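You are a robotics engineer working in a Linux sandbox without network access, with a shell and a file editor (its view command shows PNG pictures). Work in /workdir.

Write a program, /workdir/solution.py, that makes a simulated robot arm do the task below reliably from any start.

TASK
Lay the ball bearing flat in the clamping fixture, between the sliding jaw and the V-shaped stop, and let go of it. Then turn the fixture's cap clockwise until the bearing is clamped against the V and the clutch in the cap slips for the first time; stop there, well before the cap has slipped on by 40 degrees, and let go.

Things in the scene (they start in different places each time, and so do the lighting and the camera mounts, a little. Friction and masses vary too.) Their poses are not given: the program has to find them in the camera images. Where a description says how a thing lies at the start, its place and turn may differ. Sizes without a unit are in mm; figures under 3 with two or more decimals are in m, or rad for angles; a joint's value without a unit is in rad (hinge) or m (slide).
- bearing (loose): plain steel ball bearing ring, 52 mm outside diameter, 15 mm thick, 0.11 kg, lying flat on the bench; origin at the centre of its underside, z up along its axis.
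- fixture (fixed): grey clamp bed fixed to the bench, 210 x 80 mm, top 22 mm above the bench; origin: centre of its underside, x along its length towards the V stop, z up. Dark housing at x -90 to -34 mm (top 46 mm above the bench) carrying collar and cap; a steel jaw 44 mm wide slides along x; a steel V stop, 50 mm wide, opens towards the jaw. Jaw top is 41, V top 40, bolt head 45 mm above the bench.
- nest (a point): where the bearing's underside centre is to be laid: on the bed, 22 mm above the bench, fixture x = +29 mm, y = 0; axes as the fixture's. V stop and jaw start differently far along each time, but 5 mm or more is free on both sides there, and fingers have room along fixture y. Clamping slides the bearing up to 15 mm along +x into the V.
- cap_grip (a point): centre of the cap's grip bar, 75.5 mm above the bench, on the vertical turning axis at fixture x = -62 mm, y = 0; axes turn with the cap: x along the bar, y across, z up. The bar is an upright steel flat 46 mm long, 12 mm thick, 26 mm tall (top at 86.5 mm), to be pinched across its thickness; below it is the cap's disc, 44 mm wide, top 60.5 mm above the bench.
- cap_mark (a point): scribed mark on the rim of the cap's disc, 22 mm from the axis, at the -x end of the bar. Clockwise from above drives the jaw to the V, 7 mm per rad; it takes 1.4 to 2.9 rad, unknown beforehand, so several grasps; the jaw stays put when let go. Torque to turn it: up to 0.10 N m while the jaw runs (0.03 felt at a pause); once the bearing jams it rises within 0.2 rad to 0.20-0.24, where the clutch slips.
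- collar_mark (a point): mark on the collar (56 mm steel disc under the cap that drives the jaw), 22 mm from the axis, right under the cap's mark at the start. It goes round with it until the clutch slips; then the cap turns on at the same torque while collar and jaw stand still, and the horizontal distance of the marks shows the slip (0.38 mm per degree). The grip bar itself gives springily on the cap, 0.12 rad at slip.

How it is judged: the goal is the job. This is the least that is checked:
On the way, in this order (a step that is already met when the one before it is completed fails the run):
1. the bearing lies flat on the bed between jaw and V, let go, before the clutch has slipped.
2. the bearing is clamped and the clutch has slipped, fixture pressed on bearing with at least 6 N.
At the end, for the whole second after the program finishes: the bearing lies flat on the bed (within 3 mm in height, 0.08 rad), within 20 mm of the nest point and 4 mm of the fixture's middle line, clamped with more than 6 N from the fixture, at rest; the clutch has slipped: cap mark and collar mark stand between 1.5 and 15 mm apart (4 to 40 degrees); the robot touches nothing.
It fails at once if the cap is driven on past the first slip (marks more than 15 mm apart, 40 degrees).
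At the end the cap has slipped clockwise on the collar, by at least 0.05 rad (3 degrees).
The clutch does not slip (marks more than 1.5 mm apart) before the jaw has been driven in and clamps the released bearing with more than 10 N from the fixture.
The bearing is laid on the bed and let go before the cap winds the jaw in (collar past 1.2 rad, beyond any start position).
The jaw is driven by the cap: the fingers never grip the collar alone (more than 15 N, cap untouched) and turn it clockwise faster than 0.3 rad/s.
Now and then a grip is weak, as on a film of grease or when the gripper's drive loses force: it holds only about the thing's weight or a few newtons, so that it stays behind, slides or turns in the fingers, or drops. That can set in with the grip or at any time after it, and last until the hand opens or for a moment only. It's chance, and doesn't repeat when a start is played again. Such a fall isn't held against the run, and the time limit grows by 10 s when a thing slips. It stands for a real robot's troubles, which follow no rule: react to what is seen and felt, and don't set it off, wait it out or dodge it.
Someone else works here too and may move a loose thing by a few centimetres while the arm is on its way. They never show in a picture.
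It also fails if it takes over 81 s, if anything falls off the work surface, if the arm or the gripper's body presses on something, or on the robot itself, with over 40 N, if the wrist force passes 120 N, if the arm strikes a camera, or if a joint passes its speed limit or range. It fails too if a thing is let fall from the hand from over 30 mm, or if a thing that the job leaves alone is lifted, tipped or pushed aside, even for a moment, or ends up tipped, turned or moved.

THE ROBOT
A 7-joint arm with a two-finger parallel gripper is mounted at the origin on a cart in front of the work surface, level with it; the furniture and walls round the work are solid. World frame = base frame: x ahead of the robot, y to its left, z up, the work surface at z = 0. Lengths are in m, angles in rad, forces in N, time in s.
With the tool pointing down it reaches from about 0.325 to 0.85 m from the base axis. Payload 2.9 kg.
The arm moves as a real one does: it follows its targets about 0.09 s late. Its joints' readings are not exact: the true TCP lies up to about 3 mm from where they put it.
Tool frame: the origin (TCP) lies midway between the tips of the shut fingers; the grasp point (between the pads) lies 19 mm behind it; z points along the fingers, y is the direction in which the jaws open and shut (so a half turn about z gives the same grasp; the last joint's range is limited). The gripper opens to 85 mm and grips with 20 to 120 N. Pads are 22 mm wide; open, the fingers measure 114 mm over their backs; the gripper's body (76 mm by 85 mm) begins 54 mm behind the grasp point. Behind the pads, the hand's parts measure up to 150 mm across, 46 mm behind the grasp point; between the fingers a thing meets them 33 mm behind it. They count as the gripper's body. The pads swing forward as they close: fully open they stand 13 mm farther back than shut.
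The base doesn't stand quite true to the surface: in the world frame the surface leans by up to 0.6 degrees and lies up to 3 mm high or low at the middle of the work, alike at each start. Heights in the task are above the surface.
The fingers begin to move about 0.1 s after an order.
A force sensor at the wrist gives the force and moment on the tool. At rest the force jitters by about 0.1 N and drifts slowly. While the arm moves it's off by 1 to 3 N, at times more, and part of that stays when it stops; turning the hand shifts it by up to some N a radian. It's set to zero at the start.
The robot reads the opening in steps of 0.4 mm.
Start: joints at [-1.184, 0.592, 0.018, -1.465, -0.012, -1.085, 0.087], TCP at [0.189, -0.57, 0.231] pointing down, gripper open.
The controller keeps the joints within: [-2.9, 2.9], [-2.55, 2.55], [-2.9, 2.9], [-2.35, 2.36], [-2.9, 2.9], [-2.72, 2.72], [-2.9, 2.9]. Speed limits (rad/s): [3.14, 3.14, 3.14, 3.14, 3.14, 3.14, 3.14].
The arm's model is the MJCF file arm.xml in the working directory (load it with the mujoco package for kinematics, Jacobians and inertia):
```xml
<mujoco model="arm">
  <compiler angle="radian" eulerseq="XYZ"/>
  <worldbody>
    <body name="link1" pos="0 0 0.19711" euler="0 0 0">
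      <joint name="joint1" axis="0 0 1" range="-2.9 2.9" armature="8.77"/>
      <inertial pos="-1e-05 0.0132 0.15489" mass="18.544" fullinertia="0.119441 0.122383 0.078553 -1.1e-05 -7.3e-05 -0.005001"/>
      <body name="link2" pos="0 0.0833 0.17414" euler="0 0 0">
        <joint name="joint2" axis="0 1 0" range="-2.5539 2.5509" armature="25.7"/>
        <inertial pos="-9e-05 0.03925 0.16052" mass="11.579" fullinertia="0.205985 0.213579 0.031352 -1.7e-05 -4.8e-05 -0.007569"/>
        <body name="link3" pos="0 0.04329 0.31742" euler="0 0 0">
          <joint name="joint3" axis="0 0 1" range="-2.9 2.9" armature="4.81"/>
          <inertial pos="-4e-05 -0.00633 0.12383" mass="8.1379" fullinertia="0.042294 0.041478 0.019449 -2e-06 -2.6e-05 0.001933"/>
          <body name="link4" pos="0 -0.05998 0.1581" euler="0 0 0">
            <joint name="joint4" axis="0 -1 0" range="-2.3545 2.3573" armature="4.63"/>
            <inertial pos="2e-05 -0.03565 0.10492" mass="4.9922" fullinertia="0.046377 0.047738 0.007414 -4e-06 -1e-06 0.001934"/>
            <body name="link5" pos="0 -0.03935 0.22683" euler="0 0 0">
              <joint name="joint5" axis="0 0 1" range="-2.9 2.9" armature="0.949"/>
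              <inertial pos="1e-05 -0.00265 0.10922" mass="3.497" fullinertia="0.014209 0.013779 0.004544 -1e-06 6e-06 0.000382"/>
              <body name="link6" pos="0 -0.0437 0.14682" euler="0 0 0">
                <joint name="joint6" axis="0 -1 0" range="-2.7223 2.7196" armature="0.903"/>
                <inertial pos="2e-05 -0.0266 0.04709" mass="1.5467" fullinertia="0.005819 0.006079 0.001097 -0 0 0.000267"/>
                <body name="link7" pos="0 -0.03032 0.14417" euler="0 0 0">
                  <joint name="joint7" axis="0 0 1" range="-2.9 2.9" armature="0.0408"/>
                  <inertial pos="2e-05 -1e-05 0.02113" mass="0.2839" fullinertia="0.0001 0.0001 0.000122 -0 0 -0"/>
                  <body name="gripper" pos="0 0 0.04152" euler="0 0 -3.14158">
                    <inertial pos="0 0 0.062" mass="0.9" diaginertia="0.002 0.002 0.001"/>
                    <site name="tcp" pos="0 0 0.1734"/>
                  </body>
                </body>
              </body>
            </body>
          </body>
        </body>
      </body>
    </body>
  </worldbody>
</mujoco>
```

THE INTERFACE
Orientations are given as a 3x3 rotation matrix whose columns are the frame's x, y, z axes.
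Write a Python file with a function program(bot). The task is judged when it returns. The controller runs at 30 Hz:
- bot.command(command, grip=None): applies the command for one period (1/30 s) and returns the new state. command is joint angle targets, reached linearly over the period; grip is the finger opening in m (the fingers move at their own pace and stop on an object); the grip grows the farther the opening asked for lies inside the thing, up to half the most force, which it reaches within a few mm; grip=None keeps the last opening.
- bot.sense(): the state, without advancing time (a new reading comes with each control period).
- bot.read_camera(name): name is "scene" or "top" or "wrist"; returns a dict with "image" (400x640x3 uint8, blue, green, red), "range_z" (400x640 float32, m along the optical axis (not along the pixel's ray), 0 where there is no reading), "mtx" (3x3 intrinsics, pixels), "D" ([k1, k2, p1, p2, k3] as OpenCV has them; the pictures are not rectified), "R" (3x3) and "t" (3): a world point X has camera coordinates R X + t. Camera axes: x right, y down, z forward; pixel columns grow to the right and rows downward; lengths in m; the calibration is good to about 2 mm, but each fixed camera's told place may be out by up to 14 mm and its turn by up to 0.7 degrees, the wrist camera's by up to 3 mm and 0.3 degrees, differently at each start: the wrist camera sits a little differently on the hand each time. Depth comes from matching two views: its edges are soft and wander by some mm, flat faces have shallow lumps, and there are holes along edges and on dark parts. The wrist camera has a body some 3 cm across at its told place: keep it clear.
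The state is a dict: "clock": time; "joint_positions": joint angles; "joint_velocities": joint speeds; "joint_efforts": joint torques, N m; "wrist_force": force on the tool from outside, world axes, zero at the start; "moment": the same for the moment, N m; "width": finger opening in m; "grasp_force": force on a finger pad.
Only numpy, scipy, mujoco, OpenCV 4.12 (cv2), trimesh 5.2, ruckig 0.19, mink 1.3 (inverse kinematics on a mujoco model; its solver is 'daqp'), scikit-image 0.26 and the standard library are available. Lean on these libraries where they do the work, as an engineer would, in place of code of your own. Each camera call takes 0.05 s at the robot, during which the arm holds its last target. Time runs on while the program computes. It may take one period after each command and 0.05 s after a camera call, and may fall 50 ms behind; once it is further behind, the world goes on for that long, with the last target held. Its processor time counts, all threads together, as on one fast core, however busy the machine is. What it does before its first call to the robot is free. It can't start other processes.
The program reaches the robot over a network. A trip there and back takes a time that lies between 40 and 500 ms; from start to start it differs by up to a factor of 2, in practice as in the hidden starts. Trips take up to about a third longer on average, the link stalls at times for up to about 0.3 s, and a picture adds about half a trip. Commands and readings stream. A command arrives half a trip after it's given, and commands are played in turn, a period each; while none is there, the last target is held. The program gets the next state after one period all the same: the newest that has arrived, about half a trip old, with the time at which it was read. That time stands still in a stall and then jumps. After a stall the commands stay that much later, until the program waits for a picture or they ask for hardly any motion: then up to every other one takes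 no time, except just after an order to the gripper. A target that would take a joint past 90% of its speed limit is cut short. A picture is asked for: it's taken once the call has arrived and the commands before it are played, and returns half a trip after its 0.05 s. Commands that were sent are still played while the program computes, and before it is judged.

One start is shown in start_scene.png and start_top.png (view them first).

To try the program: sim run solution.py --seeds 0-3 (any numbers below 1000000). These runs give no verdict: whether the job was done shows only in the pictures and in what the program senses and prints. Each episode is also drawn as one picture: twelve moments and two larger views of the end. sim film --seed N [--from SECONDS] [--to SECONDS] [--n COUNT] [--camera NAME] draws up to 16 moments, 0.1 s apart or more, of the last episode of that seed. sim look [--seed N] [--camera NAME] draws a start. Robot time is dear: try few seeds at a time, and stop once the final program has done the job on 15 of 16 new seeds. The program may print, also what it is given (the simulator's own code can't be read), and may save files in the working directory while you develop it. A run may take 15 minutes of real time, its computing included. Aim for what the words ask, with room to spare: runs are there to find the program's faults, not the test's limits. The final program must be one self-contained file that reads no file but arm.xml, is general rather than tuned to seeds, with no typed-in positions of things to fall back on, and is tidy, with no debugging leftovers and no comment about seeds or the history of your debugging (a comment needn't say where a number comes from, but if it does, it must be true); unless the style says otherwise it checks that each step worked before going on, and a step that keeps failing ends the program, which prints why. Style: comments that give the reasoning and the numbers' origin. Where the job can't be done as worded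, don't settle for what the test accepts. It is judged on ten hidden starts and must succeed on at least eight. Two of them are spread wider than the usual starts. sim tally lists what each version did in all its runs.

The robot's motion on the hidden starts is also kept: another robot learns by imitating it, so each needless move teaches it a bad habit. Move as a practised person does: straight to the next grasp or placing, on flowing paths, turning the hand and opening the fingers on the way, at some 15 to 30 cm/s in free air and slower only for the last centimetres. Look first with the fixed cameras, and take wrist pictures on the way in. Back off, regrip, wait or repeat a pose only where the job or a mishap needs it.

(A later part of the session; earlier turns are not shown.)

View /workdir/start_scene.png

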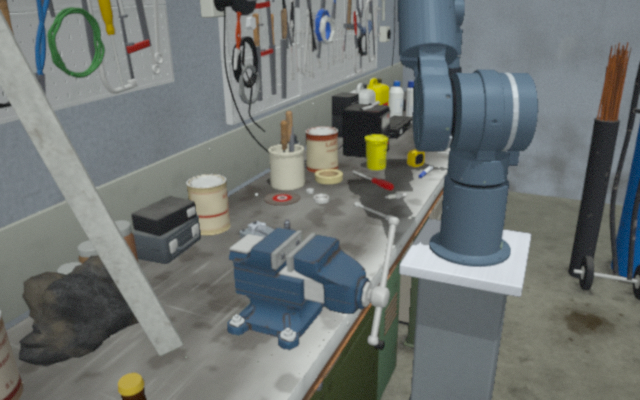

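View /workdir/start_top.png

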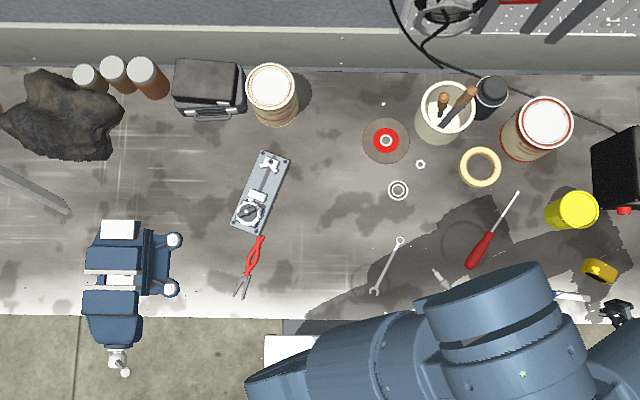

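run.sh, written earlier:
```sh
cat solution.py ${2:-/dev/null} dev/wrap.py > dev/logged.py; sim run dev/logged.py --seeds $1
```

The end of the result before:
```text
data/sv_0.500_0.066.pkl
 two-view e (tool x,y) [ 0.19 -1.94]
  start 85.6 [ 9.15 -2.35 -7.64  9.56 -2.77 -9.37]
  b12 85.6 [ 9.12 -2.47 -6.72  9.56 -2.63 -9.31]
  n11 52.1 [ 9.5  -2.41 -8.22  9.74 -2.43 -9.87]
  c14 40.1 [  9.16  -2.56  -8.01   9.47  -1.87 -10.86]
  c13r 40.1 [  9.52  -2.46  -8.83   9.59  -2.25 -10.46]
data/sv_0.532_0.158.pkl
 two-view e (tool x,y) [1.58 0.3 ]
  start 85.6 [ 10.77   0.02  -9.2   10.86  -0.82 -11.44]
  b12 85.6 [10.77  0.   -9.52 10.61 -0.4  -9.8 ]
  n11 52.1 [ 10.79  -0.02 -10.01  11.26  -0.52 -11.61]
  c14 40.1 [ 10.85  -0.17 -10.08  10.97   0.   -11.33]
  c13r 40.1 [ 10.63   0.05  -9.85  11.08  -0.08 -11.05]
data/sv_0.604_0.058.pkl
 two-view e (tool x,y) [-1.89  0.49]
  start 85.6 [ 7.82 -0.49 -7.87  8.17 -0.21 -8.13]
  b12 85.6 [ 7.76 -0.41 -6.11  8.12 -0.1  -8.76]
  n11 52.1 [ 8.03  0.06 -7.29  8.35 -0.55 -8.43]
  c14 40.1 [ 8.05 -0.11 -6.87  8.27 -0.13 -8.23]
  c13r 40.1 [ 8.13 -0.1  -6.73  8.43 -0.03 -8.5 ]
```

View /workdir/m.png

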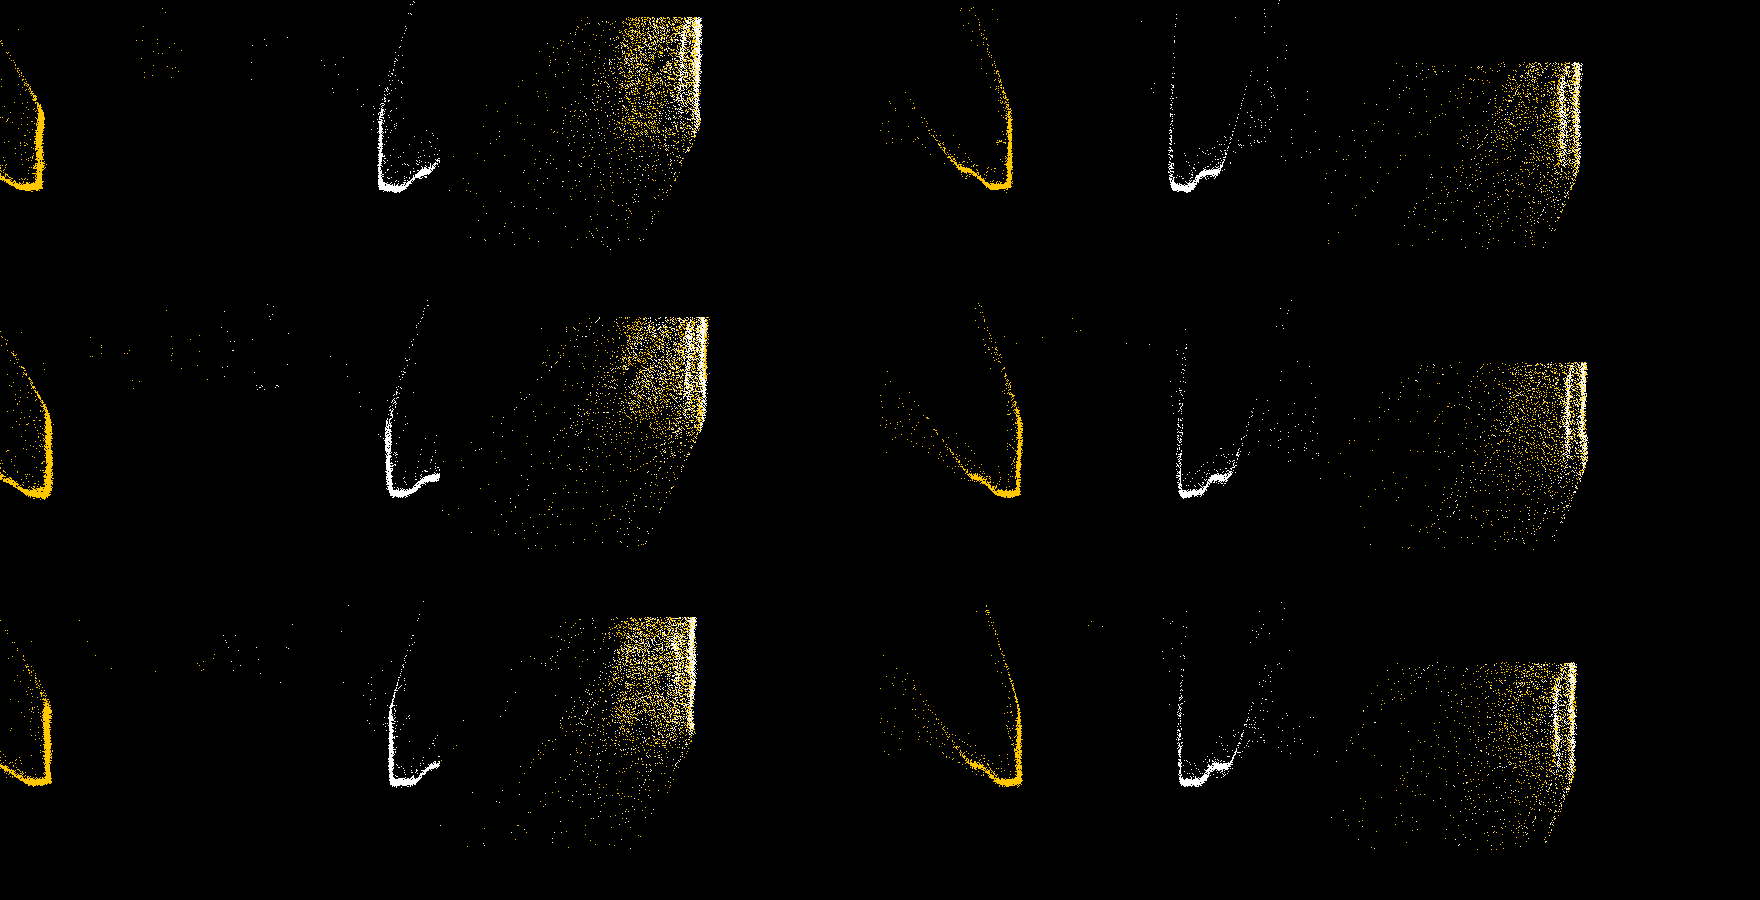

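```bash
cd /workdir; python - <<'E'
s=open('solution.py').read()
def rep(a,b):
    global s
    assert s.count(a)==1,(s.count(a),a); s=s.replace(a,b)
def between(a,b,new):
    global s
    i=s.index(a); j=s.index(b,i); s=s[:i]+new+s[j:]
rep("from collections import deque, namedtuple\n","from collections import deque, namedtuple\nfrom functools import cached_property\n")
rep("""BORE_RADIUS, BOSS_RADIUS, COLLAR_TOP = 0.0125, 0.008, 0.053
""","""BORE_RADIUS, BOSS_RADIUS, COLLAR_TOP = 0.0125, 0.008, 0.053
RING_FACE = 0.0135  # the seal is sunk, so a plane fitted to the bearing's top lies this high
PAD_EDGE = 0.0095   # tool x at which the soft depth shows the edge of the 22 mm pads
""")
rep("SQUEEZE = 0.007        # asking this far inside a thing gives the full grip","SQUEEZE = 0.011        # asking this far inside a thing gives the full grip, though the pads yield")
rep("WIND_UP = 0.10         # from JAM_TORQUE to the slip: half of the 0.2 rad rise","WIND_UP = 0.03         # measured: the turn from feeling JAM_TORQUE to the start of the slip")
rep("SLIP_AIM = np.radians(14)","SLIP_AIM = np.radians(15)")
rep('''    """One camera reading, as world points, with the bench's plane as that camera sees it."""

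    rays = {}

    def __init__(self, name, reading):
        self.mtx, self.D, self.R, self.t = (reading[k] for k in ("mtx", "D", "R", "t"))
''','''    """One camera reading as world points; `shift` corrects the told pose, in camera axes."""

    rays = {}

    def __init__(self, name, reading, shift=0.0):
        self.mtx, self.D, self.R, self.t = reading["mtx"], reading["D"], reading["R"], reading["t"] + shift
''')
between("        # The told camera pose can put the bench","    def points(",'''
    @cached_property
    def bench(self):
        """The bench's plane as this camera sees it, which may be some 15 mm off z = 0."""
        sample = self.xyz[::6, ::6][self.valid[::6, ::6]]
        plane = fit_plane(sample[abs(sample[:, 2]) < 0.03], (0.012, 0.006, 0.003, 0.0015))
        if plane is None:
            raise Failure("the camera does not see the bench")
        return plane

''')
rep('''    if plane is None:
        plane = np.array([0, 0, np.median''','''    if len(points) < 30:
        return None
    if plane is None:
        plane = np.array([0, 0, np.median''')
rep("    points = top.xyz[top.valid & smooth]\n","    points = top.xyz[::2, ::2][(top.valid & smooth)[::2, ::2]]\n")
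rep('''def measure_ring(picture''','''def mount_error(picture, tool, opening):
    """The wrist camera's sideways mounting error, in its own axes, from where it sees the pads."""
    axes = tool[:3, :3]
    x, y, z = ((picture.xyz[picture.valid] - tool[:3, 3]) @ axes).T
    behind_tips = -z - pad_setback(opening)
    pads = (behind_tips > 0.010) & (behind_tips < 0.028) & (abs(abs(y) - opening / 2 - 0.003) < 0.008)
    if np.count_nonzero(pads) < 100:
        return np.zeros(3)
    edge = np.percentile(x[pads], 85)
    # The two gripping faces lie evenly about the tool's axis.
    faces = [y[pads & (x < edge - 0.005) & (x > edge - 0.016) & (side * y > 0)] for side in (-1, 1)]
    middle = np.mean([np.median(face) for face in faces]) if min(map(len, faces)) > 10 else 0.0
    return picture.R @ axes @ [edge - PAD_EDGE, middle, 0]


def measure_ring(picture''')
between("        self.pose = np.zeros(4)\n","    def felt(",'''        self.pose = np.zeros(4)
        self.pose = self.measured_pose()
        self.velocity = np.zeros(4)
        self.camera_shift = {"top": 0.0, "wrist": 0.0}
        self.camera_shift["wrist"] = mount_error(self.look(), self.tool_frame(), self.state["width"])

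    def tool_frame(self):
        self.actual.update(self.state["joint_positions"])
        return self.actual.get_transform_frame_to_world("tcp", "site").as_matrix()

    def measured_pose(self):
        """The pose by the latest joint readings, with its heading on the same turn as the target's."""
        frame = self.tool_frame()
        heading = np.arctan2(frame[1, 0], frame[0, 0])
        return np.r_[frame[:3, 3], self.pose[3] + wrap(heading - self.pose[3])]

''')
rep("picture = Picture(name, self.bot.read_camera(name))","picture = Picture(name, self.bot.read_camera(name), self.camera_shift[name])")
between("    def brake(self):","    def hold(",'''    def brake(self, grip=None):
        velocity = self.velocity
        for share in np.linspace(1, 0, 8)[1:]:
            self.step(self.pose + share * velocity * DT, grip)

''')
between("    def lower(self","    def open(",'''    def lower(self, *legs, force, until=None):
        """Like move, but also stops when pushed back by `force` (the sensor errs by up to 3 N)."""
        free = self.felt("wrist_force")[2]
        stopped = self.move(*legs, until=lambda: (self.felt("wrist_force", 2)[2] - free > force
                                                  or (until and until())))
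        if stopped:  # the target runs ahead of the arm: take it back to where the touch was felt
            self.step(np.r_[self.pose[:2], max(self.pose[2], self.measured_pose()[2]), self.pose[3]])
        return stopped

    def pinches(self, thickness):
        """The fingers stand on a thing that thick; the pads' yield takes up to 3 mm off the reading."""
        return -0.006 < self.state["width"] - thickness < 0.003

    def firm(self):
        return self.felt("grasp_force", 3) > FIRM_GRIP

    def close(self, thickness, opening):
        """Close on a thing; True once it is held firmly. A weak grip is opened and taken again."""
        for _ in range(2):
            if self.hold(0.9, thickness - SQUEEZE, until=lambda: self.pinches(thickness) and self.firm()):
                return True
            print(f"no firm grip: {1000 * self.state['width']:.0f} mm, {self.state['grasp_force']:.0f} N")
            was_there = self.pinches(thickness)
            self.open(opening)
            if not was_there:
                break
        return False

''')
rep("ring.top - RING_THICKNESS + 0.005","ring.top - RING_FACE + 0.005")
between("        if arm.hold(1.0, 2 * RING_RADIUS - SQUEEZE","    def lay_bearing",'''        return arm.close(2 * RING_RADIUS, RING_OPENING)

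    def dropped(self):
        return not self.arm.pinches(2 * RING_RADIUS)

    def carry(self):
        """Lift the bearing and bring it over the nest; False if it is lost on the way."""
        arm = self.arm
        over_nest = self.at(on_fixture(self.fixture, NEST_X), TRAVEL_HEIGHT, self.fixture_heading())
        lost = arm.move((self.at(arm.pose, TRAVEL_HEIGHT), FREE_SPEED), (over_nest, FREE_SPEED),
                        until=self.dropped)
        self.bearing = arm.measured_pose()[:2]
        if lost:
            print("the bearing slipped out of the fingers")
            arm.brake(RING_OPENING)
        return not lost

    def set_down(self, in_hand):
        """Lower the bearing, whose face is `in_hand` above the TCP, onto the bed; False if it is lost."""
        arm = self.arm
        up = np.array([0, 0, 1.0, 0])
        for retry in range(1, 4):
            picture = self.look()
            hand = arm.measured_pose()
            fixture = measure_fixture(picture, self.fixture)
            held = measure_ring(picture, hand[:2], np.array([0, 0, hand[2] + in_hand]))
            if fixture is not None and not self.dropped():
                self.fixture = fixture
                # The bearing may have shifted in the fingers, so aim with where it is seen to be.
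                offset = np.r_[held.centre, held.top] - hand[:3] if held else np.r_[0, 0, in_hand]
                droop = RING_RADIUS * np.linalg.norm(held.tilt - self.bench[:2]) if held else 0.0
                down = self.at(on_fixture(fixture, NEST_X) - offset[:2],
                               BED_TOP + RING_FACE + droop - offset[2], self.fixture_heading())
                # Slowly from just above the jaw, and aiming a little past the bed to feel the touch.
                arm.lower((down + (JAW_TOP - BED_TOP + 0.008) * up, 0.2), (down + 0.002 * up, NEAR_SPEED),
                          (down - 0.003 * up, TOUCH_SPEED), force=4.0, until=self.dropped)
                # A stop higher up means that it has met the jaw or the V, 18 mm above the bed.
                if arm.pose[2] < down[2] + 0.010:
                    return True
            if self.dropped():
                print("the bearing slipped out of the fingers")
                return False
            print("the bearing is not on the bed yet: looking again from higher up")
            arm.move((self.at(arm.pose, TRAVEL_HEIGHT + 0.02 * retry), FREE_SPEED), until=self.dropped)
        raise Failure("the bearing could not be lowered into the nest in three tries")

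''')
rep("if self.pick(ring, picture) and self.place(ring):","if self.pick(ring, picture) and self.carry() and self.set_down(RING_FACE - GRASP_HEIGHT):")
rep('''        # The fingertips stop 5 mm above its underside, as the camera's height may be 3 mm out.
        tcp = np.r_[ring.centre, ring.top - RING_FACE + 0.005 - pad_setback(2 * RING_RADIUS)]
''','''        tcp = np.r_[ring.centre, ring.top - RING_FACE + GRASP_HEIGHT]
''')
rep("CAP_LOOK_HEIGHT = 0.120\n","""CAP_LOOK_HEIGHT = 0.120
# TCP above the bearing's underside. On 52 mm the fingertips stand 3.5 mm behind the TCP, so they
# clear the bench by 4.5 mm, which allows for the camera's height being 3 mm out.
GRASP_HEIGHT = 0.001
""")
rep('''                print("taking the bearing again")
                arm.open(RING_OPENING)
''','''                arm.open(RING_OPENING)
''')
rep("- RING_THICKNESS - BED_TOP\n","- RING_FACE - BED_TOP\n")
between("        thickness = 2 * BAR_HALF[1]\n","        snug = arm.state",'''        # The fingers are not on the bar yet: this is the sensor's zero at this pose.
        zero_force, zero_torque = arm.felt("wrist_force"), arm.felt("moment")[2]
        if not arm.close(2 * BAR_HALF[1], BAR_OPENING):
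            return "weak grip", stop
''')
rep("if not arm.grips(snug, 0.002):  # a weak grip lets the bar pry the fingers apart","if arm.state[\"width\"] > snug + 0.002 or not arm.firm():  # the bar pries a weak grip open")
between("            # Yield to side forces","            arm.step(np.r_[arm.pose[:2] + shift",'''            # Yield to side forces over 3 N, which brings the hand's axis onto the cap's. The arm is a
            # spring of about 4.5 N/mm, so this gain settles in 0.7 s: slow enough for the link's delay.
            force = (arm.felt("wrist_force", 2) - zero_force)[:2]
            force *= 1 - 3.0 / max(np.linalg.norm(force), 3.0)
            shift = np.clip(0.0003 * force, -0.005, 0.005) * DT
''')
between("            centre = bar.centre\n",'                outcome = "a finger','''            # The fingertips stop 6 mm above the disc, well clear of the collar.
            pinch = self.at(bar.centre, DISC_TOP + 0.006, heading)
            # The hand is lined up above the bar before the fingers come down beside it.
            arm_legs = [(self.at(bar.centre, BAR_TOP + 0.020, heading), FREE_SPEED),
                        (pinch + [0, 0, 0.018, 0], 0.15), (pinch, NEAR_SPEED)]
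            if arm.lower(*arm_legs, force=8.0, grip=BAR_OPENING):
''')
s=s.replace("arm_legs","legs")
rep("def lower(self, *legs, force, until=None):","def lower(self, *legs, force, grip=None, until=None):")
rep('''        stopped = self.move(*legs, until=lambda: (self.felt("wrist_force", 2)[2] - free > force
                                                  or (until and until())))''','''        stopped = self.move(*legs, grip=grip, until=lambda: (
            self.felt("wrist_force", 2)[2] - free > force or (until and until())))''')
rep("for grasp in range(7):","for _ in range(7):")
open('solution.py','w').write(s)
w=open('dev/wrap.py').read().replace("spy.pics[0][1]['t']","spy.pics[1][1]['t']")
w=w.replace("        _b.print(name);","        F=np.array([l[2]['wrist_force'] for l in spy.log]); _b.print(name,'maxFxy %.1f maxFz %.1f'%(np.linalg.norm(F[:,:2],axis=1).max(),F[:,2].max()));")
open('dev/wrap.py','w').write(w)
E
bash dev/run.sh 1,3-5 2>&1 | grep -v drawn
```

```text
seed 1: ran (16.8 s, 0.32 s of it while the program computed)
  peaks (forces smoothed over 0.04 s; joint_speed as a share of its limit): {'wrist_N': 24.69, 'joint_speed': 0.64}
  printed:
    [8.71] bearing -1.0 mm along and +1.0 mm across from the nest, -0.3 mm above the bed, tilted 0.013 rad
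    [15.43] cap wound 2.26 rad, stopped by: slip; marks 16 degrees apart
    [15.43] bearing +6.9 mm along and -0.5 mm across from the nest, -0.5 mm above the bed, tilted 0.002 rad
    [15.43] done: the bearing is clamped and the clutch has slipped
    data/run_58205.pkl maxFxy 8.7 maxFz 27.3
seed 3: ran (17.16 s, 0.27 s of it while the program computed)
  peaks (forces smoothed over 0.04 s; joint_speed as a share of its limit): {'wrist_N': 19.66, 'joint_speed': 0.65}; upsets: ['bearing was moved 25 mm at 1.6 s']
  printed:
    [9.49] bearing +0.6 mm along and +0.8 mm across from the nest, -0.3 mm above the bed, tilted 0.014 rad
    [15.78] cap wound 1.94 rad, stopped by: slip; marks 18 degrees apart
    [15.78] bearing +4.7 mm along and -0.8 mm across from the nest, -0.3 mm above the bed, tilted 0.017 rad
    [15.78] done: the bearing is clamped and the clutch has slipped
    data/run_06963.pkl maxFxy 6.8 maxFz 26.8
seed 4: ran (16.61 s, 0.24 s of it while the program computed)
  peaks (forces smoothed over 0.04 s; joint_speed as a share of its limit): {'wrist_N': 16.33, 'joint_speed': 0.63}
  printed:
    [8.62] bearing +0.5 mm along and +1.2 mm across from the nest, -0.1 mm above the bed, tilted 0.010 rad
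    [15.24] cap wound 2.36 rad, stopped by: slip; marks 17 degrees apart
    [15.24] bearing +8.1 mm along and -0.7 mm across from the nest, -0.2 mm above the bed, tilted 0.007 rad
    [15.24] done: the bearing is clamped and the clutch has slipped
    data/run_23742.pkl maxFxy 5.1 maxFz 17.5
seed 5: ran (17.22 s, 0.25 s of it while the program computed)
  peaks (forces smoothed over 0.04 s; joint_speed as a share of its limit): {'wrist_N': 20.84, 'joint_speed': 0.63}
  printed:
    [8.91] bearing +1.3 mm along and -0.3 mm across from the nest, -0.0 mm above the bed, tilted 0.009 rad
    [15.84] cap wound 2.35 rad, stopped by: slip; marks 16 degrees apart
    [15.84] bearing +5.3 mm along and -1.4 mm across from the nest, -0.0 mm above the bed, tilted 0.004 rad
    [15.84] done: the bearing is clamped and the clutch has slipped
    data/run_42501.pkl maxFxy 4.7 maxFz 21.6
4 run
```

```bash
cd /workdir; python -m dev.pl 58205
```

View /workdir/m.png

View /workdir/m2.png

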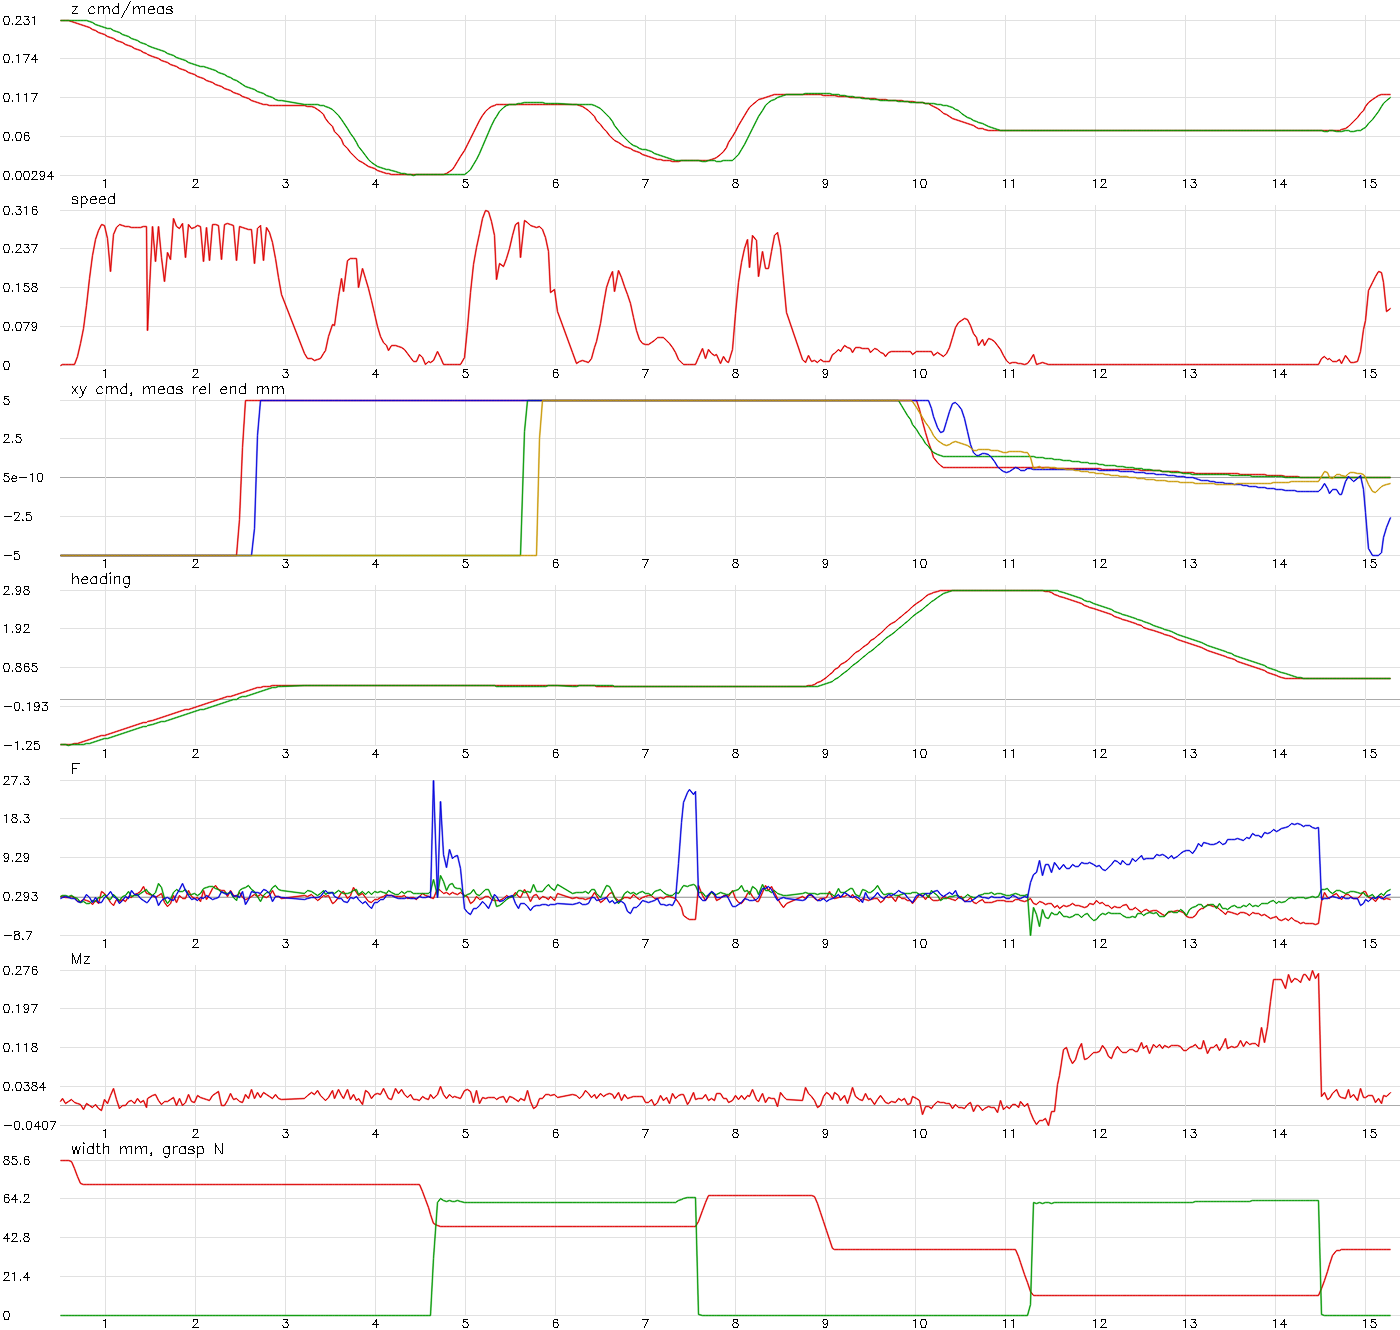

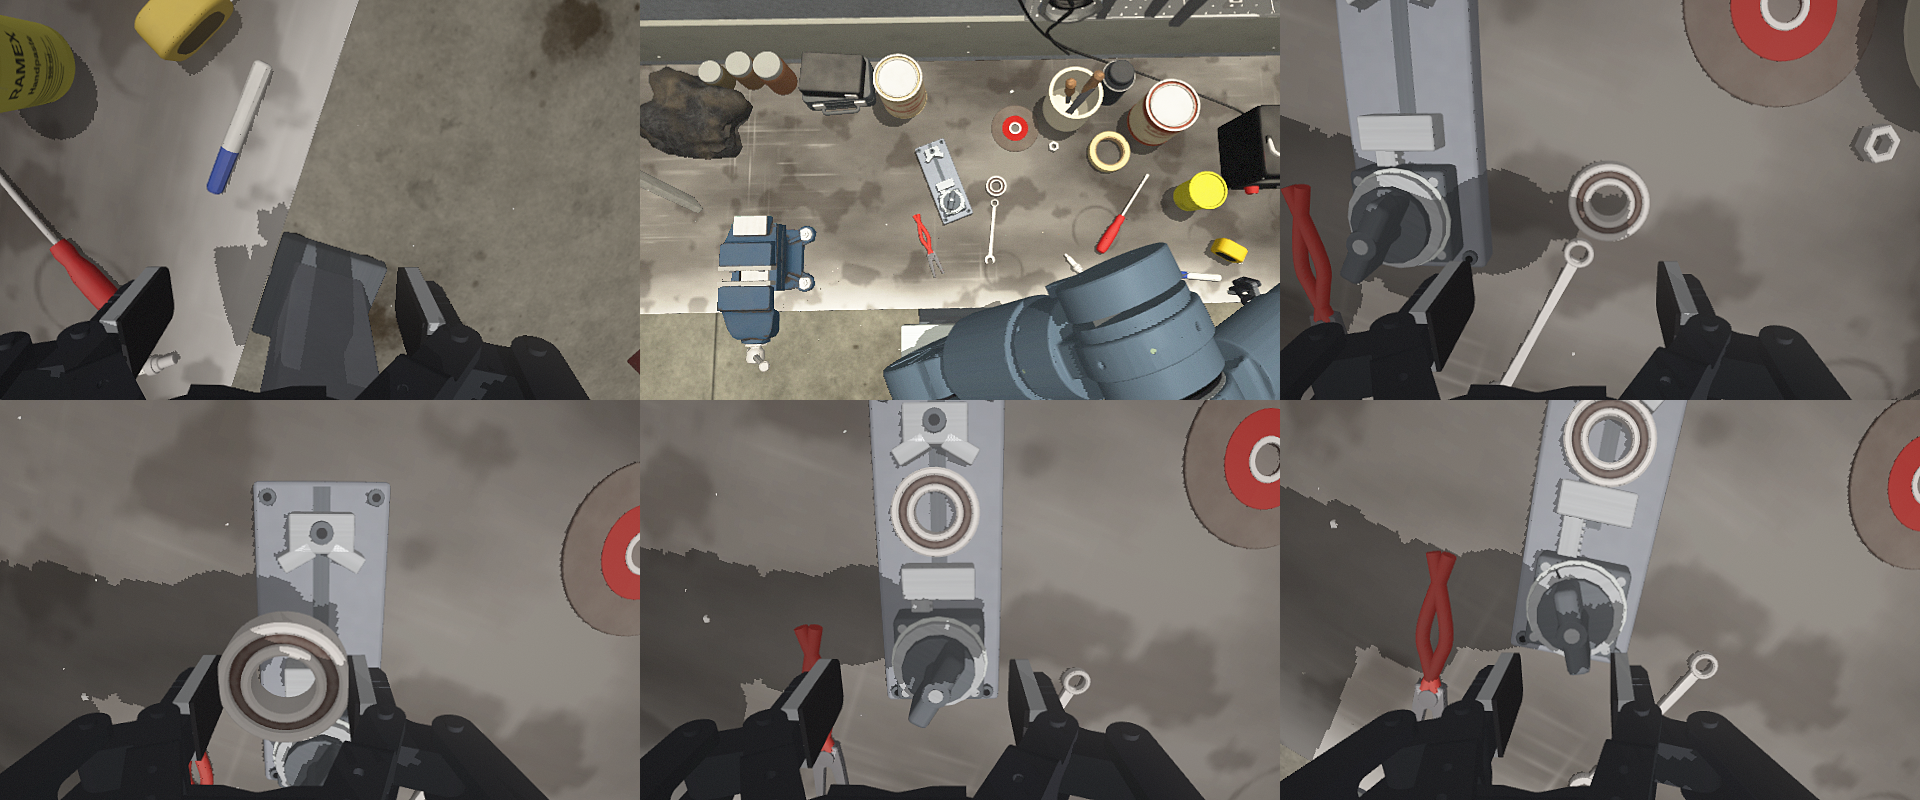

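```bash
cd /workdir; cat > dev/ed.py <<'E'
s=open('solution.py').read()
def rep(a,b):
    global s
    assert s.count(a)==1,(s.count(a),a); s=s.replace(a,b)
def between(a,b,new):
    global s
    i=s.index(a); j=s.index(b,i); s=s[:i]+new+s[j:]
def save(): open('solution.py','w').write(s)
E
python - <<'E'
from dev.ed import *
rep("""JAM_TORQUE = 0.155     # midway between running (up to 0.10) and slipping (0.20 and up)
""","""RUN_TORQUE = 0.10      # the most it takes while the jaw runs
JAM_RISE = 0.055       # about half the step from there to the clutch's 0.20 to 0.24
""")
rep("feeling JAM_TORQUE","feeling JAM_RISE")
rep('''            if self.hold(0.9, thickness - SQUEEZE, until=''','''            # At their own pace the fingers would strike the thing, so lead them in at 90 mm/s.
            for grip in np.arange(opening - 0.006, thickness - 0.003, -0.09 * DT):
                self.step(self.pose, grip)
            if self.hold(0.7, thickness - SQUEEZE, until=''')
rep('''0.2), (down + 0.002 * up, NEAR_SPEED),
                          (down - 0.003 * up, TOUCH_SPEED)''','''0.2), (down + 0.004 * up, NEAR_SPEED),
                          (down - 0.002 * up, TOUCH_SPEED)''')
between("    rim = picture.outline(plane, centre, 0.036, 0.0006)","def find_ring",'''    rim = picture.outline(plane, centre, 0.045, 0.0007)
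    middle, half_width = (RING_RADIUS + BORE_RADIUS) / 2, (RING_RADIUS - BORE_RADIUS) / 2

    def distance(xy, c):
        return abs(np.linalg.norm(xy - c, axis=1) - middle) - half_width

    centre = fit_outline(rim, distance, centre)
    if centre is None and len(rim):  # too far from where it was expected for the fit to catch it
        centre = fit_outline(rim, distance, rim.mean(0))
    return None if centre is None else Ring(centre, plane_z(plane, centre), plane[:2])


''')
between("            torque = arm.felt(","            goal = lowest",'''            torque = arm.felt("moment", 3)[2] - zero_torque
            record.append((heading, torque))
            if stop is None:
                # The sensor's zero shifts as the hand turns, so compare with the torque felt a
                # little earlier: before the 0.2 rad rise, and after the bar's give was taken up.
                earlier = [m for h, m in record if 0.25 < h - heading < 0.6 and h < record[0][0] - 0.2]
                running = np.median(earlier) if len(earlier) > 3 else RUN_TORQUE
                if torque > running + JAM_RISE:
                    stop = heading - WIND_UP - SLIP_AIM
            elif not stop_known and torque < running + JAM_RISE / 2:
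                stop = None  # a jam does not let up, so that was only a jolt
''')
rep("        stop_known = stop is not None\n","        stop_known, record = stop is not None, []\n")
rep('''            # Yield to side forces over 3 N''','''            # Yield to forces over 3 N''')
rep('force = (arm.felt("wrist_force", 2) - zero_force)[:2]','force = arm.felt("wrist_force", 2) - zero_force')
rep("arm.pose[:2] + shift, arm.pose[2], ahead","arm.pose[:3] + shift, ahead")
save()
E
bash dev/run.sh 6-13 2>&1 | grep -v drawn
```

```text
seed 6: ran (18.31 s, 0.27 s of it while the program computed)
  peaks (forces smoothed over 0.04 s; joint_speed as a share of its limit): {'wrist_N': 40.27, 'joint_speed': 0.63}
  printed:
    [8.93] bearing -0.1 mm along and +0.3 mm across from the nest, -0.4 mm above the bed, tilted 0.013 rad
    [16.93] cap wound 2.76 rad, stopped by: slip; marks 16 degrees apart
    [16.93] bearing +9.9 mm along and -0.7 mm across from the nest, -0.3 mm above the bed, tilted 0.008 rad
    [16.93] done: the bearing is clamped and the clutch has slipped
    data/run_12547.pkl maxFxy 6.3 maxFz 21.3
seed 7: ran (18.16 s, 0.27 s of it while the program computed)
  peaks (forces smoothed over 0.04 s; joint_speed as a share of its limit): {'wrist_N': 24.87, 'joint_speed': 0.63}
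  printed:
    [9.18] bearing -0.8 mm along and +0.6 mm across from the nest, -0.2 mm above the bed, tilted 0.007 rad
    [16.79] cap wound 2.15 rad, stopped by: slip; marks 20 degrees apart
    [16.79] bearing +6.4 mm along and -0.9 mm across from the nest, -0.4 mm above the bed, tilted 0.006 rad
    [16.79] done: the bearing is clamped and the clutch has slipped
    data/run_95337.pkl maxFxy 6.8 maxFz 22.1
seed 8: ran (19.14 s, 0.25 s of it while the program computed)
  peaks (forces smoothed over 0.04 s; joint_speed as a share of its limit): {'wrist_N': 29.59, 'joint_speed': 0.63}; upsets: ['bearing was moved 16 mm at 1.7 s']
  printed:
    [9.52] bearing +0.8 mm along and -1.2 mm across from the nest, +0.0 mm above the bed, tilted 0.007 rad
    [17.77] cap wound 3.07 rad, stopped by: slip; marks 21 degrees apart
    [17.77] bearing +9.8 mm along and -0.6 mm across from the nest, +0.0 mm above the bed, tilted 0.009 rad
    [17.77] done: the bearing is clamped and the clutch has slipped
    data/run_59989.pkl maxFxy 6.0 maxFz 19.9
seed 9: ran (18.24 s, 0.25 s of it while the program computed)
  peaks (forces smoothed over 0.04 s; joint_speed as a share of its limit): {'wrist_N': 33.61, 'joint_speed': 0.63}; upsets: ['bearing was moved 22 mm at 1.7 s']
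  printed:
    [9.17] bearing +0.5 mm along and +0.2 mm across from the nest, -0.3 mm above the bed, tilted 0.006 rad
    [16.88] cap wound 2.92 rad, stopped by: slip; marks 16 degrees apart
    [16.88] bearing +7.9 mm along and -0.7 mm across from the nest, -0.4 mm above the bed, tilted 0.011 rad
    [16.88] done: the bearing is clamped and the clutch has slipped
    data/run_69315.pkl maxFxy 7.4 maxFz 22.8
seed 10: ran (17.7 s, 0.31 s of it while the program computed)
  peaks (forces smoothed over 0.04 s; joint_speed as a share of its limit): {'wrist_N': 34.31, 'joint_speed': 0.63}
  printed:
    [9.07] bearing -0.0 mm along and +1.7 mm across from the nest, -0.2 mm above the bed, tilted 0.016 rad
    [16.33] cap wound 2.54 rad, stopped by: slip; marks 18 degrees apart
    [16.33] bearing +7.6 mm along and -0.5 mm across from the nest, -0.0 mm above the bed, tilted 0.011 rad
    [16.33] done: the bearing is clamped and the clutch has slipped
    data/run_34505.pkl maxFxy 7.0 maxFz 30.9
seed 11: ran (16.67 s, 0.21 s of it while the program computed)
  peaks (forces smoothed over 0.04 s; joint_speed as a share of its limit): {'wrist_N': 15.72, 'joint_speed': 0.63}
  printed:
    [9.00] bearing +0.6 mm along and -0.9 mm across from the nest, -0.1 mm above the bed, tilted 0.007 rad
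    [15.35] cap wound 1.88 rad, stopped by: slip; marks 17 degrees apart
    [15.35] bearing +5.9 mm along and -1.4 mm across from the nest, -0.1 mm above the bed, tilted 0.010 rad
    [15.35] done: the bearing is clamped and the clutch has slipped
    data/run_15114.pkl maxFxy 4.0 maxFz 22.4
seed 12: ran (19.55 s, 0.2 s of it while the program computed)
  peaks (forces smoothed over 0.04 s; joint_speed as a share of its limit): {'wrist_N': 23.21, 'joint_speed': 0.63}
  printed:
    [4.73] the bearing slipped out of the fingers
    [5.97] bearing -83.1 mm along and -278.2 mm across from the nest, -22.0 mm above the bed, tilted 0.014 rad
    [11.69] bearing +0.6 mm along and +1.8 mm across from the nest, -0.2 mm above the bed, tilted 0.016 rad
    [18.23] cap wound 2.14 rad, stopped by: slip; marks 16 degrees apart
    [18.23] bearing +6.8 mm along and -1.1 mm across from the nest, -0.1 mm above the bed, tilted 0.015 rad
    [18.23] done: the bearing is clamped and the clutch has slipped
    data/run_23893.pkl maxFxy 7.0 maxFz 26.2
seed 13: ran (17.27 s, 0.25 s of it while the program computed)
  peaks (forces smoothed over 0.04 s; joint_speed as a share of its limit): {'wrist_N': 32.42, 'joint_speed': 0.63}; upsets: ['bearing was moved 32 mm at 1.8 s']
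  printed:
    [9.23] bearing +0.2 mm along and -0.4 mm across from the nest, -0.4 mm above the bed, tilted 0.009 rad
    [15.89] cap wound 1.94 rad, stopped by: slip; marks 22 degrees apart
    [15.89] bearing +4.1 mm along and -1.2 mm across from the nest, -0.5 mm above the bed, tilted 0.019 rad
    [15.89] done: the bearing is clamped and the clutch has slipped
    data/run_35679.pkl maxFxy 6.5 maxFz 24.8
8 run
```

```bash
cd /workdir; python -m dev.pl 23893 3 12; cp m.png a.png; cp m2.png a2.png; python -m dev.pl 12547 3 17
```

View /workdir/a.png

View /workdir/m.png

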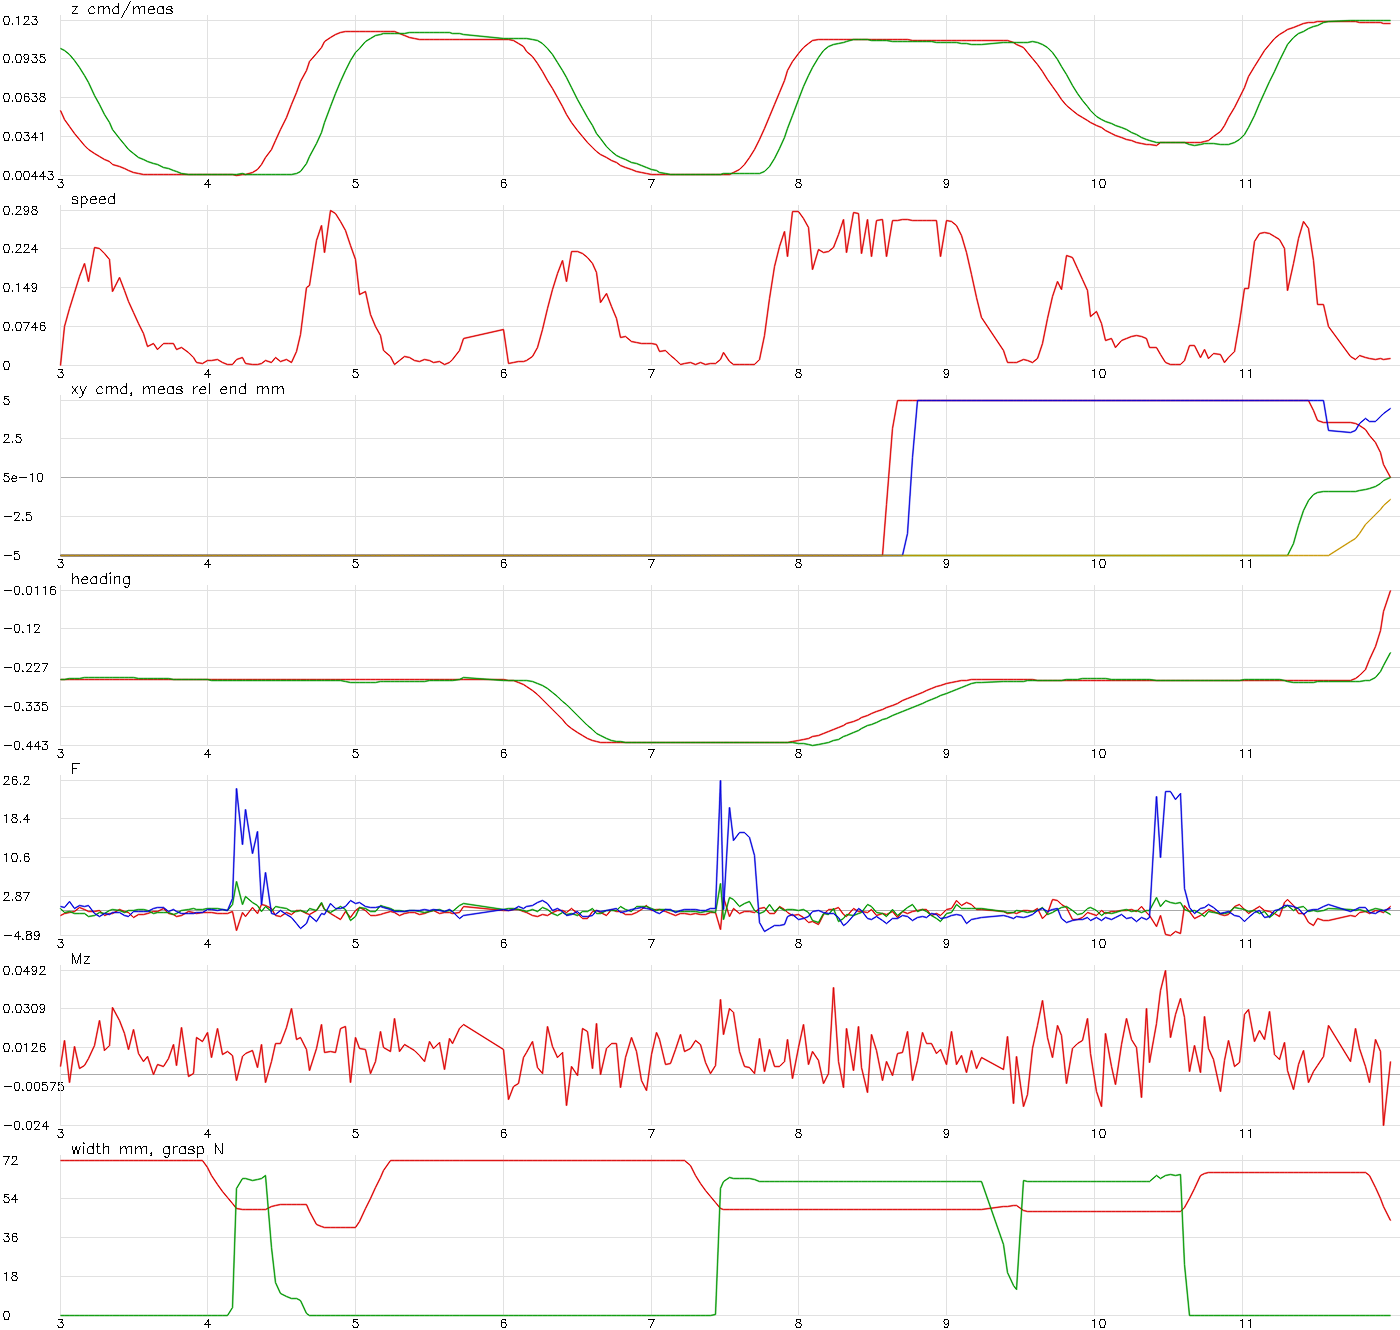

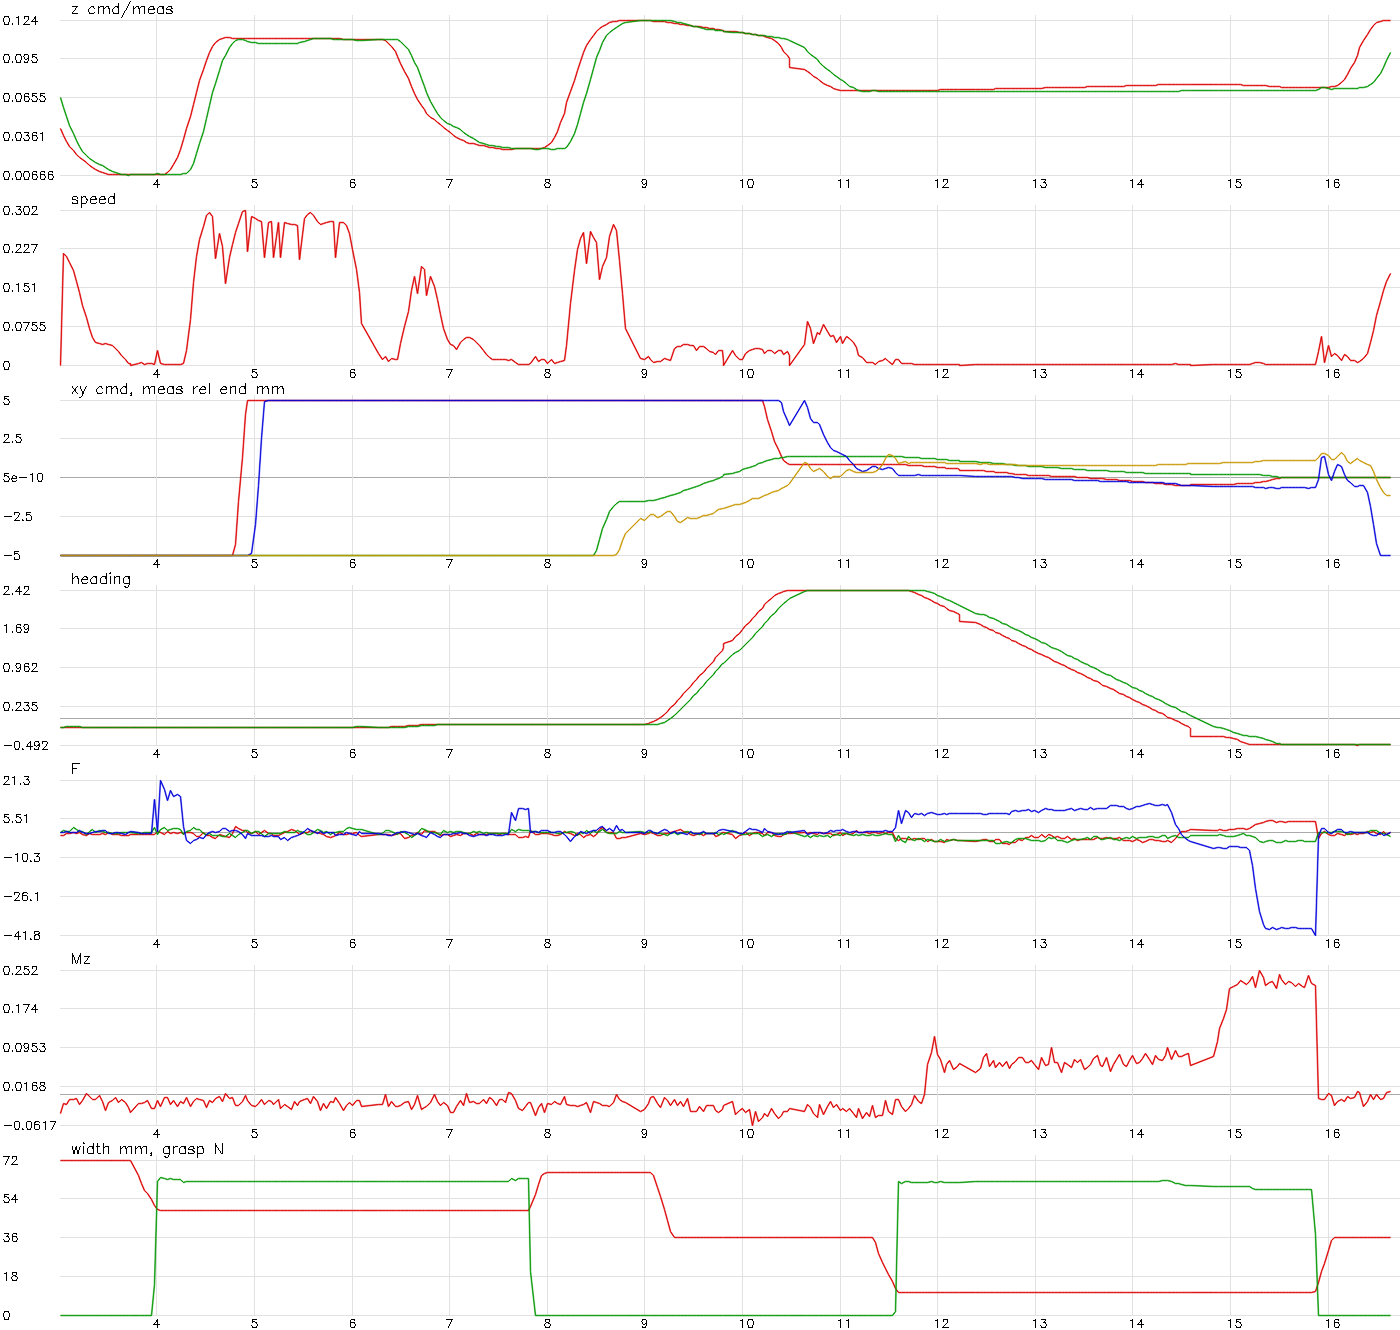

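```bash
cd /workdir; python - <<'E'
from dev.ed import *
between("            # Yield to forces over 3 N","    def clamp(",'''            # Never backwards either, which would loosen the clamp.
            arm.step(np.r_[arm.pose[:3], min(ahead.new_position[0], arm.pose[3])])

''')
rep('zero_force, zero_torque = arm.felt("wrist_force"), arm.felt("moment")[2]','zero_torque = arm.felt("moment")[2]')
between("WIND_UP = ","SLIP_AIM = ","")
rep("SLIP_AIM = np.radians(15)","SLIP_AIM = np.radians(15)    # turned on from feeling JAM_RISE, when the clutch is about to slip")
rep("heading - WIND_UP - SLIP_AIM","heading - SLIP_AIM")
save()
E
python -c "
from dev.u import *
import solution as S
for n,t in (('06963',1.6),('59989',1.7),('69315',1.7),('35679',1.8)):
    L,P=pickle.load(open(f'data/run_{n}.pkl','rb')); b=S.spot_bearing(S.Picture('top',P[1][1]))
    l=min(L,key=lambda l:abs(l[2]['clock']-t)); p=fk(l[2]['joint_positions']); print(n,np.linalg.norm(p[:2]-b).round(3),p[2].round(3),'look at',P[2][2]['clock'])
"
cat > dev/inj_drop.py <<'E'

# fault injection: first attempt lets the bearing go at a wrong place
_sd = Job.set_down
_OFF = [(-.014,0),(.014,.004),(0,.047),(-.02,.025)]
def _bad(self, in_hand):
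    if getattr(self,'_did',False): return _sd(self,in_hand)
    self._did=True; arm=self.arm
    self.fixture=measure_fixture(self.look(),self.fixture)
    k=int(self.fixture[0]*1e4)%4 if _K is None else _K
    k={0:0}.get(k,k); off=_OFF[k]; print('inject',off)
    xy=on_fixture(self.fixture,NEST_X)+rotation(self.fixture[2])@off
    arm.lower((self.at(xy,.05),.2),(self.at(xy,.024),.03),force=4.); self.bearing=xy
    arm.open(RING_OPENING); arm.hold(.3)
    return False
Job.set_down=_bad
E
for k in 0 1 2; do (echo "_K=$k"; cat dev/inj_drop.py) > dev/inj.py; bash dev/run.sh $((20+k)) dev/inj.py 2>&1 | grep -v "^1 run"; done
```

```text
06963 0.216 0.176 look at 2.625
59989 0.087 0.146 look at 2.4667
69315 0.136 0.154 look at 2.3833
35679 0.235 0.171 look at 2.8667
seed 20: ran (17.07 s, 0.22 s of it while the program computed)
  peaks (forces smoothed over 0.04 s; joint_speed as a share of its limit): {'wrist_N': 18.18, 'joint_speed': 0.65}; upsets: ['bearing was moved 26 mm at 1.5 s']
  printed:
    [6.65] inject (-0.014, 0)
    [9.05] bearing -3.8 mm along and -0.3 mm across from the nest, +0.1 mm above the bed, tilted 0.003 rad
    [15.75] cap wound 2.29 rad, stopped by: slip; marks 15 degrees apart
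    [15.75] bearing +7.6 mm along and -0.7 mm across from the nest, +0.0 mm above the bed, tilted 0.003 rad
    [15.75] done: the bearing is clamped and the clutch has slipped
    data/run_03195.pkl maxFxy 5.9 maxFz 24.0
seed 20 drawn, picture: /workdir/pics/film_21_20.png
seed 21: ran (21.71 s, 0.38 s of it while the program computed)
  peaks (forces smoothed over 0.04 s; joint_speed as a share of its limit): {'wrist_N': 20.17, 'joint_speed': 0.63}
  printed:
    [6.22] inject (0.014, 0.004)
    [8.63] bearing +9.4 mm along and +6.6 mm across from the nest, +8.7 mm above the bed, tilted 0.448 rad
    [13.73] bearing +4.2 mm along and +1.2 mm across from the nest, -0.3 mm above the bed, tilted 0.012 rad
    [20.32] cap wound 2.29 rad, stopped by: slip; marks 14 degrees apart
    [20.32] bearing +8.0 mm along and -0.6 mm across from the nest, -0.3 mm above the bed, tilted 0.002 rad
    [20.32] done: the bearing is clamped and the clutch has slipped
    data/run_54557.pkl maxFxy 8.0 maxFz 22.9
seed 21 drawn, picture: /workdir/pics/film_22_21.png
seed 22: stopped at 0.48 s: the program stopped with an error, or used up its computing time (0.48 s, 0.19 s of it while the program computed)
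  peaks (forces smoothed over 0.04 s; joint_speed as a share of its limit): {'wrist_N': 0.13, 'joint_speed': 0.0}
  printed:
    Traceback (most recent call last):
      File "/workdir/dev/logged.py", line 839, in program
        F=np.array([l[2]['wrist_force'] for l in spy.log]); _b.print(name,'maxFxy %.1f maxFz %.1f'%(np.linalg.norm(F[:,:2],axis=1).max(),F[:,2].max())); _pk.dump((spy.log,spy.pics),open(name,'wb'))
                                                                                                                   ~^^^^^^
    IndexError: too many indices for array: array is 1-dimensional, but 2 were indexed
    [0.46] gave up: the top camera does not show the fixture
```

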